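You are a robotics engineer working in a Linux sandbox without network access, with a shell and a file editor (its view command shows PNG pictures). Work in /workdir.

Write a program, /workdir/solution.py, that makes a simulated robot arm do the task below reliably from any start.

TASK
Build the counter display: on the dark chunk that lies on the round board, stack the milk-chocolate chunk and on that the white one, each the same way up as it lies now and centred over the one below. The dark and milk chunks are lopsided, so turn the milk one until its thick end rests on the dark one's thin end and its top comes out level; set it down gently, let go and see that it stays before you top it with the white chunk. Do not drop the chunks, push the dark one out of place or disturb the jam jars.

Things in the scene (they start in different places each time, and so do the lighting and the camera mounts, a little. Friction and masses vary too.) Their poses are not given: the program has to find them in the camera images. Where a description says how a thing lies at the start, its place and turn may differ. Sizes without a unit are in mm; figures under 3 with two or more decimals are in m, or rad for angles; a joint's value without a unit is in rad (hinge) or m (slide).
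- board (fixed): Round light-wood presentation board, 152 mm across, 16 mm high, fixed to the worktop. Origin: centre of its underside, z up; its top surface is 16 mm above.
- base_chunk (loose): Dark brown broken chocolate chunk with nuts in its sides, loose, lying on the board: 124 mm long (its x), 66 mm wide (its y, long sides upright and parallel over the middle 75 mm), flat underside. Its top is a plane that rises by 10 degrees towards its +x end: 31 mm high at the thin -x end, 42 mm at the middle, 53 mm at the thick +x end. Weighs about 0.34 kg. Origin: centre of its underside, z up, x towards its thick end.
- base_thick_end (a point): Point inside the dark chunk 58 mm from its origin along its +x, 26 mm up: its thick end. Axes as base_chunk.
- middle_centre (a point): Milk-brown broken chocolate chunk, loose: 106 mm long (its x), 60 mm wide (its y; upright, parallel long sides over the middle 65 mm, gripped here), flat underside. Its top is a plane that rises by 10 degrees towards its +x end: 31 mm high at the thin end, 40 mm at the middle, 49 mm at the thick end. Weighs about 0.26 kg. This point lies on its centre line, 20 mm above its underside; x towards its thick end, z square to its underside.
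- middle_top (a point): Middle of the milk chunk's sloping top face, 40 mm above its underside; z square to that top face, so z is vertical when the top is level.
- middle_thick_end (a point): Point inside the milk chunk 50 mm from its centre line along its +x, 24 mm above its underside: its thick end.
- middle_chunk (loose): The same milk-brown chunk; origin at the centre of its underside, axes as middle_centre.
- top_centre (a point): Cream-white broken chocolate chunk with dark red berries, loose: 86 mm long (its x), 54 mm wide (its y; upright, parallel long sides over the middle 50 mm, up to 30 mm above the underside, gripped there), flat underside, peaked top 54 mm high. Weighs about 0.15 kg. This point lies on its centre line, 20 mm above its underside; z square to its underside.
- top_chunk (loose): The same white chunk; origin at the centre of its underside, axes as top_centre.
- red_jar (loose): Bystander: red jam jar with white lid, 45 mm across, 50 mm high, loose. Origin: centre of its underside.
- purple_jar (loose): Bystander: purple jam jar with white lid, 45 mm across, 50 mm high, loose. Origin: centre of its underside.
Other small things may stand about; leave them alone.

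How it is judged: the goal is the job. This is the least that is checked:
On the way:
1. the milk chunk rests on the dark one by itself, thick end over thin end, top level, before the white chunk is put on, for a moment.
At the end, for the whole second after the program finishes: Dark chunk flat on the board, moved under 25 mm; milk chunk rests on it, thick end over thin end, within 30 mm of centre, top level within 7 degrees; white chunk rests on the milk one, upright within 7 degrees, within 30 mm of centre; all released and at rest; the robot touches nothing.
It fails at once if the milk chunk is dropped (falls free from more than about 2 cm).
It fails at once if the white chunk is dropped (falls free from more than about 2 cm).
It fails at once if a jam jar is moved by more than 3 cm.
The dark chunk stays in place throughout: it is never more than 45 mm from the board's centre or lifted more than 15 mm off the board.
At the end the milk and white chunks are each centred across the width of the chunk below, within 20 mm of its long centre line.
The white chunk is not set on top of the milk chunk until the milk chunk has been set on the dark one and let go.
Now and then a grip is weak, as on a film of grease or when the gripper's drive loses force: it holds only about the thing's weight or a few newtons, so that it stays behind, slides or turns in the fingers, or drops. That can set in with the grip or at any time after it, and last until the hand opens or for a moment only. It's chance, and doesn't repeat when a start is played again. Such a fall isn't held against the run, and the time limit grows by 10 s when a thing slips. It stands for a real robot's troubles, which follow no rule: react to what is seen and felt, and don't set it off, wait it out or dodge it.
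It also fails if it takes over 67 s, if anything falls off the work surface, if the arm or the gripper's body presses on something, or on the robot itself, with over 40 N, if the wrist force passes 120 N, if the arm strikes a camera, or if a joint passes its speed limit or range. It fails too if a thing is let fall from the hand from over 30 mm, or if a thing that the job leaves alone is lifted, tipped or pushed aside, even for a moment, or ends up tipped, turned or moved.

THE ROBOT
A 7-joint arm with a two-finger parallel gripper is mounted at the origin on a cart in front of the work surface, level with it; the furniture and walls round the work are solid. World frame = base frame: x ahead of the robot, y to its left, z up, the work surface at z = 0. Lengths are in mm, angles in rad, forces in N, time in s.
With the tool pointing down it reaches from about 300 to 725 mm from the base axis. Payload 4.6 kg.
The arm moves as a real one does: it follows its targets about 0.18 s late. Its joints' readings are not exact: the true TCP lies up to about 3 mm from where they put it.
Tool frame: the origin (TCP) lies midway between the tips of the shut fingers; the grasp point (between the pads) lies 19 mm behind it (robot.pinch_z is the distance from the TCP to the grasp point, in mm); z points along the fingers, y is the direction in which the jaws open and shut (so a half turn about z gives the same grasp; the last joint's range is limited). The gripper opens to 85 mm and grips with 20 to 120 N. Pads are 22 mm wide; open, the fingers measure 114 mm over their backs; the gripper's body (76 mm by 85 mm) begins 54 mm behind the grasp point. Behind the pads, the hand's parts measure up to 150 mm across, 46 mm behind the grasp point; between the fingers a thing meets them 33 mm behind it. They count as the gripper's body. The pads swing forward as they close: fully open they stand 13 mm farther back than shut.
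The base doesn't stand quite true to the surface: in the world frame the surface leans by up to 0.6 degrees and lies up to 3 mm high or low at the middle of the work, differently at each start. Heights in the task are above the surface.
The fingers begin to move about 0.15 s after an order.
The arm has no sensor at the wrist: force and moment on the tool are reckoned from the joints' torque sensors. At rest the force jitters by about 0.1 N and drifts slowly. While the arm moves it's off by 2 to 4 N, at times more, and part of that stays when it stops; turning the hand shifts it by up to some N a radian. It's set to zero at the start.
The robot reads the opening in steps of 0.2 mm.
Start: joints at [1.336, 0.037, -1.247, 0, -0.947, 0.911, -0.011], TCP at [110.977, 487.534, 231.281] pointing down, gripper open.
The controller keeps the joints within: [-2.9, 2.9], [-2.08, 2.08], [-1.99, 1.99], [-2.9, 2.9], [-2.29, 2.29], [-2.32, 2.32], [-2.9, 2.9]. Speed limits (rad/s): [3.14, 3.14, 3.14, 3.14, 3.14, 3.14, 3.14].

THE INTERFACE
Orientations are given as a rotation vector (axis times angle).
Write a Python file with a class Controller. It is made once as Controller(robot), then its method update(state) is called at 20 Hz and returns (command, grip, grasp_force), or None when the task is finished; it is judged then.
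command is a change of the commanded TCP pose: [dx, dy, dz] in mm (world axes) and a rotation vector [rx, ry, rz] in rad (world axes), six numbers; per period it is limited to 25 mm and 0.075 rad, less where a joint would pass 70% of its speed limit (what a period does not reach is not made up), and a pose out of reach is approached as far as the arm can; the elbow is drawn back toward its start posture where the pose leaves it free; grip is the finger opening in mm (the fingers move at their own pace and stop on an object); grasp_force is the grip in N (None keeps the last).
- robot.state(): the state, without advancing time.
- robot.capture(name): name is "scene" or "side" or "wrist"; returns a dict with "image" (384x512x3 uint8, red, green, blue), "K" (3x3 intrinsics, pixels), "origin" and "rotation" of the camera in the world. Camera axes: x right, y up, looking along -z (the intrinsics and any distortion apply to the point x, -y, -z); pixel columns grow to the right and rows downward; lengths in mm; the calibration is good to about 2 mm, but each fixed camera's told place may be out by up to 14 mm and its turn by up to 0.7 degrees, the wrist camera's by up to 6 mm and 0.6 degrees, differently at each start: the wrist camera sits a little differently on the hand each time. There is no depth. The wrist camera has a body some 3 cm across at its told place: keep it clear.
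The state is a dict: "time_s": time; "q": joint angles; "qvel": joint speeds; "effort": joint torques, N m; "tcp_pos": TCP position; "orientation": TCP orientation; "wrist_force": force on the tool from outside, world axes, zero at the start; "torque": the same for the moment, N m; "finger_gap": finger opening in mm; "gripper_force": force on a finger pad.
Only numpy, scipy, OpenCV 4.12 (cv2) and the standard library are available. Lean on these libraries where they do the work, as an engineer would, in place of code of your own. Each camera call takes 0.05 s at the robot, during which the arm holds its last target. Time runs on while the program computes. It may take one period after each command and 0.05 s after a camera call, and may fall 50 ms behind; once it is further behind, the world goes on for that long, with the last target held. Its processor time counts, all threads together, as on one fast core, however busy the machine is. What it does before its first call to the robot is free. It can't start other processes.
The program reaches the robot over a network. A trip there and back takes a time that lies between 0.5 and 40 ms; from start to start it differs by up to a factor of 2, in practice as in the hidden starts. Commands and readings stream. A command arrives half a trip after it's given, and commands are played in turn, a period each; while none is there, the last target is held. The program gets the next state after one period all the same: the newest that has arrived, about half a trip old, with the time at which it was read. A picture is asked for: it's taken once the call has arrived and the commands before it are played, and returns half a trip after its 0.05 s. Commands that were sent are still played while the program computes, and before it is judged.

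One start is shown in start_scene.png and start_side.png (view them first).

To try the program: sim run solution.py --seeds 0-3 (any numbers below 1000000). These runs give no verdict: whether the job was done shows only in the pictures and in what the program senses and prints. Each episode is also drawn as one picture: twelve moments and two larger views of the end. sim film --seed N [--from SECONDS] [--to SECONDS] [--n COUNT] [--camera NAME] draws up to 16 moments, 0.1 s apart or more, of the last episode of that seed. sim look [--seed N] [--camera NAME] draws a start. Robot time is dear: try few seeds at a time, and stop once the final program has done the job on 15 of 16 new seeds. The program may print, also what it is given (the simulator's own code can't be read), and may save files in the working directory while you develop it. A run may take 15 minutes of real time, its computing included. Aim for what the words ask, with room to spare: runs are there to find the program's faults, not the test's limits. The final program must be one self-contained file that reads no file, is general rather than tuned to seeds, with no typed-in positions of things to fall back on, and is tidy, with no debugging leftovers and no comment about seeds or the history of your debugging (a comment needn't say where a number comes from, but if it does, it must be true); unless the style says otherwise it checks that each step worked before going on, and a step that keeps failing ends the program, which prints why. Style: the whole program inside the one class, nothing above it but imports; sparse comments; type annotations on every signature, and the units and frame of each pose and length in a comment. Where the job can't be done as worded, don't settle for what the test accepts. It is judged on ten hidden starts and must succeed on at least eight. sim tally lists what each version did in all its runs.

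View /workdir/start_scene.png

View /workdir/start_side.png

```bash
cd /workdir; ls -la; sim --help; sim run --help; sim look --help; sim film --help; nproc; python3 -V
```

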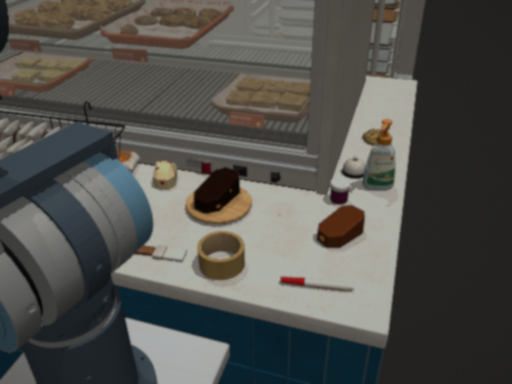

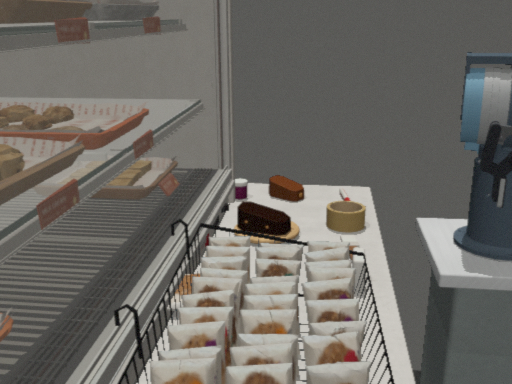

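```text
total 532
drwxr-xr-x  3 agent agent   4096 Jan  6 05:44 .
drwxr-xr-x 23 root  root    4096 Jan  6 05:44 ..
drwxr-xr-x  2 agent agent   4096 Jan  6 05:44 pics
-rw-r--r--  1 agent agent 219749 Jan  1  1970 start_scene.png
-rw-r--r--  1 agent agent 308794 Jan  1  1970 start_side.png
usage: sim [-h] {run,look,film,tally} ...

positional arguments:
  {run,look,film,tally}

options:
  -h, --help            show this help message and exit
usage: sim run [-h] [--seeds SEEDS] [--film] program

positional arguments:
  program

options:
  -h, --help     show this help message and exit
  --seeds SEEDS
  --film
usage: sim look [-h] [--seed SEED] [--camera CAMERA]

options:
  -h, --help       show this help message and exit
  --seed SEED
  --camera CAMERA
usage: sim film [-h] [--seed SEED] [--from START] [--to STOP] [--n N]
                [--camera CAMERA]

options:
  -h, --help       show this help message and exit
  --seed SEED
  --from START
  --to STOP
  --n N
  --camera CAMERA
4
Python 3.13.15
```

```bash
cd /workdir; for s in 0 1 2 3 4 5; do sim look --seed $s; done; sim look --seed 0 --camera wrist; ls pics; sim tally; python3 -c "import matplotlib, PIL"
```

```text
picture: /workdir/pics/look_1.png
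picture: /workdir/pics/look_2.png
picture: /workdir/pics/look_3.png
picture: /workdir/pics/look_4.png
picture: /workdir/pics/look_5.png
picture: /workdir/pics/look_6.png
picture: /workdir/pics/look_7.png
look_1.png
look_2.png
look_3.png
look_4.png
look_5.png
look_6.png
look_7.png
no runs yet
Traceback (most recent call last):
  File "<string>", line 1, in <module>
    import matplotlib, PIL
ModuleNotFoundError: No module named 'matplotlib'
```

```bash
cd /workdir; python3 -c "
import cv2,numpy as np
I=[cv2.imread(f'pics/look_{i}.png') for i in range(1,8)]
print([i.shape for i in I])
cv2.imwrite('m.png',np.vstack([np.hstack(I[0:3]),np.hstack(I[3:6])]))"
```

View /workdir/m.png

View /workdir/pics/look_7.png

```text
[(384, 512, 3), (384, 512, 3), (384, 512, 3), (384, 512, 3), (384, 512, 3), (384, 512, 3), (384, 512, 3)]
```

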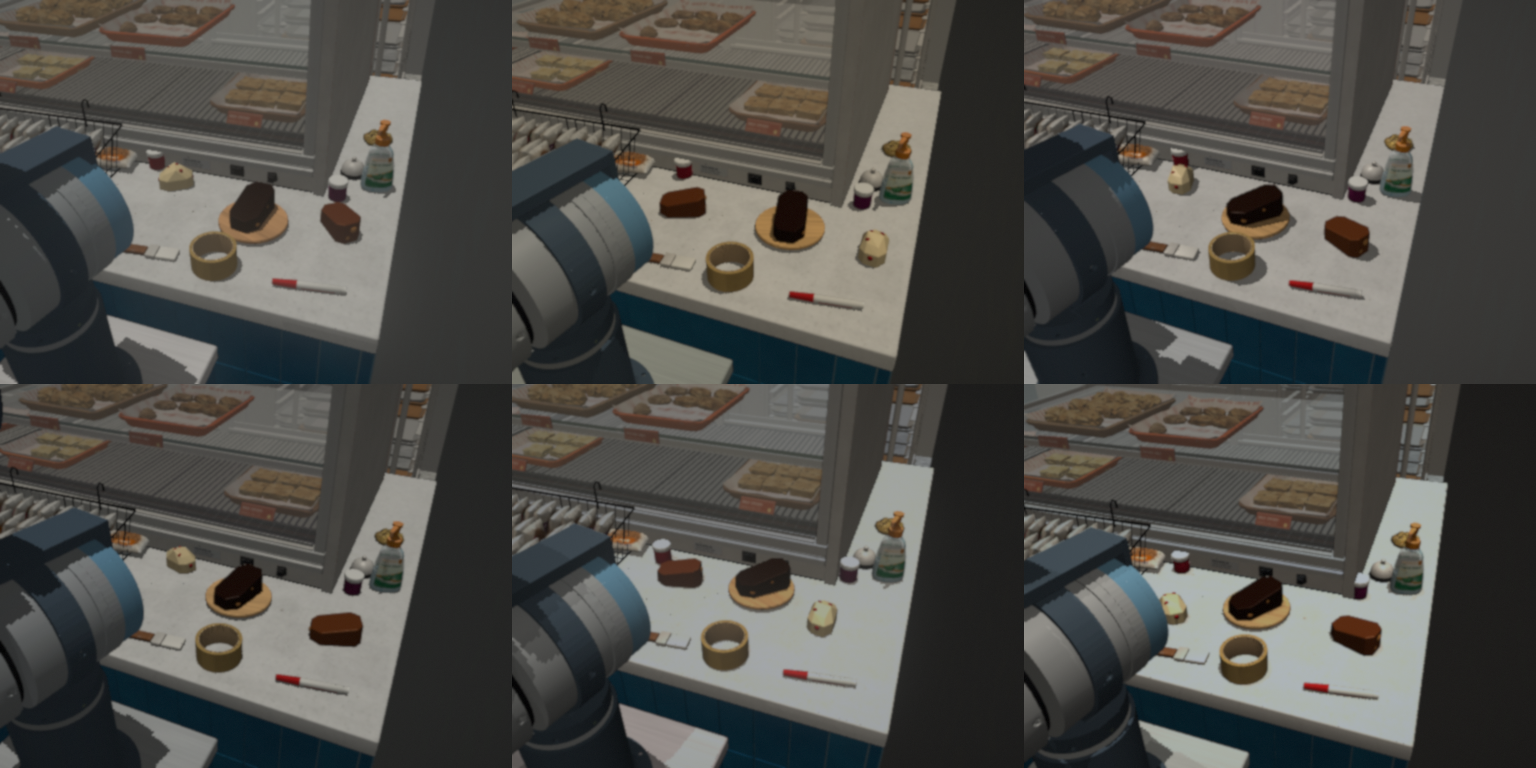

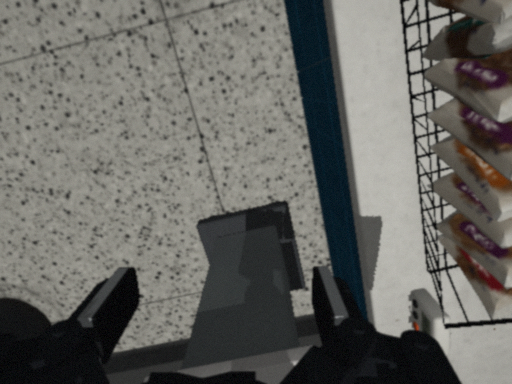

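```bash
cd /workdir; mkdir -p d; cat > p0.py <<'E'
import numpy as np, pickle, time
class Controller:
    def __init__(s, robot):
        s.r=robot
        print([a for a in dir(robot) if not a.startswith('_')], robot.pinch_z)
        st=robot.state(); print(st)
        out={'st':st}
        for n in ('scene','side','wrist'):
            c=robot.capture(n); out[n]=c
            print(n,{k:v for k,v in c.items() if k!='image'})
        pickle.dump(out,open('/workdir/d/p0.pkl','wb'))
    def update(s,st): return None
E
sim run p0.py --seeds 0
```

```text
seed 0: ran (1.56 s)
  peaks (forces smoothed over 0.04 s; joint_speed as a share of its limit): {'wrist_N': 0.05, 'joint_speed': 0.0}
  printed:
    ['Unreachable', 'capture', 'pinch_z', 'state'] 18.700000000000003
    {'time_s': 0.0, 'q': array([ 1.33569938e+00,  3.71819271e-02, -1.24703065e+00,  5.99117351e-05,
           -9.47186844e-01,  9.10693320e-01, -1.12976834e-02]), 'qvel': array([-0.0020916 , -0.00095564, -0.0006185 ,  0.00011289,  0.00070171,
            0.00373344,  0.00044295]), 'effort': array([-5.60784369e-02, -5.08315909e+01,  5.26346941e+01, -3.04806554e+00,
            7.03732126e+00,  3.42669971e-02,  1.12897629e-02]), 'tcp_pos': array([110.91833171, 487.40621367, 231.10491012]), 'orientation': array([ 2.45541972e+00,  1.95930364e+00, -6.74940749e-04]), 'wrist_force': array([0., 0., 0.]), 'torque': array([-0.00250296, -0.00161901, -0.00376485]), 'gripper_force': 0.0, 'finger_gap': 85.4}
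    scene {'K': array([[492.57212553,   0.        , 247.60004054],
           [  0.        , 492.57212553, 188.56194732],
           [  0.        ,   0.        ,   1.        ]]), 'origin': array([-325.05146517, -407.7623648 ,  670.39788886]), 'rotation': array([ 0.86765849, -0.57047284, -1.1499782 ])}
    side {'K': array([[549.42481254,   0.        , 250.71693233],
           [  0.        , 549.42481254, 197.54537234],
           [  0.        ,   0.        ,   1.        ]]), 'origin': array([ 360.63009792, 1174.67431868,  469.86882824]), 'rotation': array([ 0.12782688, -1.777248  , -2.46313031])}
    wrist {'K': array([[302.56904756,   0.        , 260.03038075],
           [  0.        , 302.56904756, 197.70247663],
           [  0.        ,   0.        ,   1.        ]]), 'origin': array([147.61137912, 566.34216431, 373.54262515]), 'rotation': array([-0.33443889,  0.03742199, -0.22173255])}
1 run
```

```bash
cd /workdir; cat > u.py <<'E'
import numpy as np, cv2, pickle
from scipy.spatial.transform import Rotation as Rot
def proj(c,P):
    R=Rot.from_rotvec(c['rotation']).as_matrix()
    p=(np.asarray(P,float)-c['origin'])@R*[1,-1,-1]
    p=p@c['K'].T
    return p[...,:2]/p[...,2:]
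def top(c,z=0,x=(200,800),y=(-500,600),s=1):
    X,Y=np.meshgrid(np.arange(x[1],x[0],-s),np.arange(y[1],y[0],-s),indexing='ij')
    uv=proj(c,np.dstack([X,Y,0*X+z])).astype('f4')
    return cv2.remap(c['image'],uv[...,0],uv[...,1],1)[...,::-1].copy()
E
python3 -c "
from u import *
o=pickle.load(open('d/p0.pkl','rb'));st=o['st']
Rt=Rot.from_rotvec(st['orientation']).as_matrix();print(Rt.round(3))
c=o['wrist'];print((c['origin']-st['tcp_pos'])@Rt); print((Rt.T@Rot.from_rotvec(c['rotation']).as_matrix()).round(3))
t=top(o['scene'])
for x in range(200,800,100): cv2.line(t,(0,800-x),(1100,800-x),(0,255,0));cv2.putText(t,str(x),(0,800-x),0,.5,(0,255,255))
for y in range(-500,600,100): cv2.line(t,(600-y,0),(600-y,600),(0,255,0));cv2.putText(t,str(y),(600-y,15),0,.5,(0,255,255))
cv2.imwrite('m.png',t)"
```

View /workdir/m.png

```text
[[ 0.222  0.975 -0.   ]
 [ 0.975 -0.222 -0.   ]
 [-0.    -0.    -1.   ]]
[  85.04005274   18.24883126 -142.48135415]
[[-0.     0.944  0.329]
 [ 1.     0.    -0.   ]
 [-0.     0.329 -0.944]]
```

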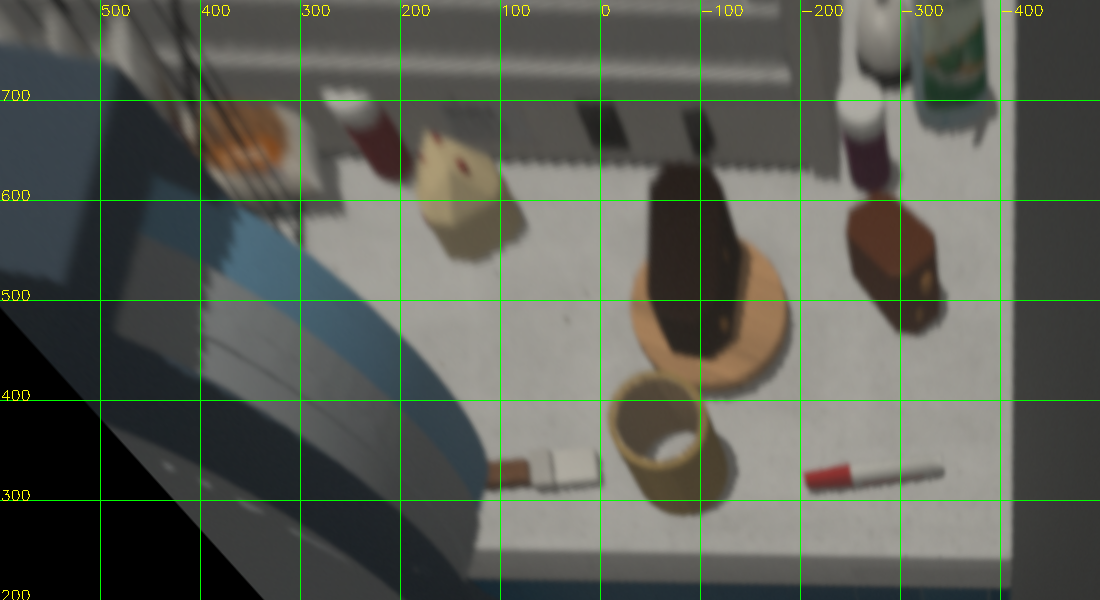

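```bash
cd /workdir; python3 -c "
from u import *
o=pickle.load(open('d/p0.pkl','rb'))
L=[]
for n in ('scene','side'):
  c=o[n];im=cv2.resize((255*(c['image'][...,::-1]/255)**.7).astype('u1'),None,fx=2,fy=2,interpolation=cv2.INTER_CUBIC)
  for z in (0,100,200,300,400,500,600):
    a=proj(c,[[630,-235,z],[630,500,z]])*2;cv2.line(im,tuple(a[0].astype(int)),tuple(a[1].astype(int)),(0,255,0))
  for x in (630,680):
    a=proj(c,[[x,-235,0],[x,-235,600]])*2;cv2.line(im,tuple(a[0].astype(int)),tuple(a[1].astype(int)),(0,255,255))
  L.append(im)
cv2.imwrite('m.png',np.hstack(L))"
```

View /workdir/m.png

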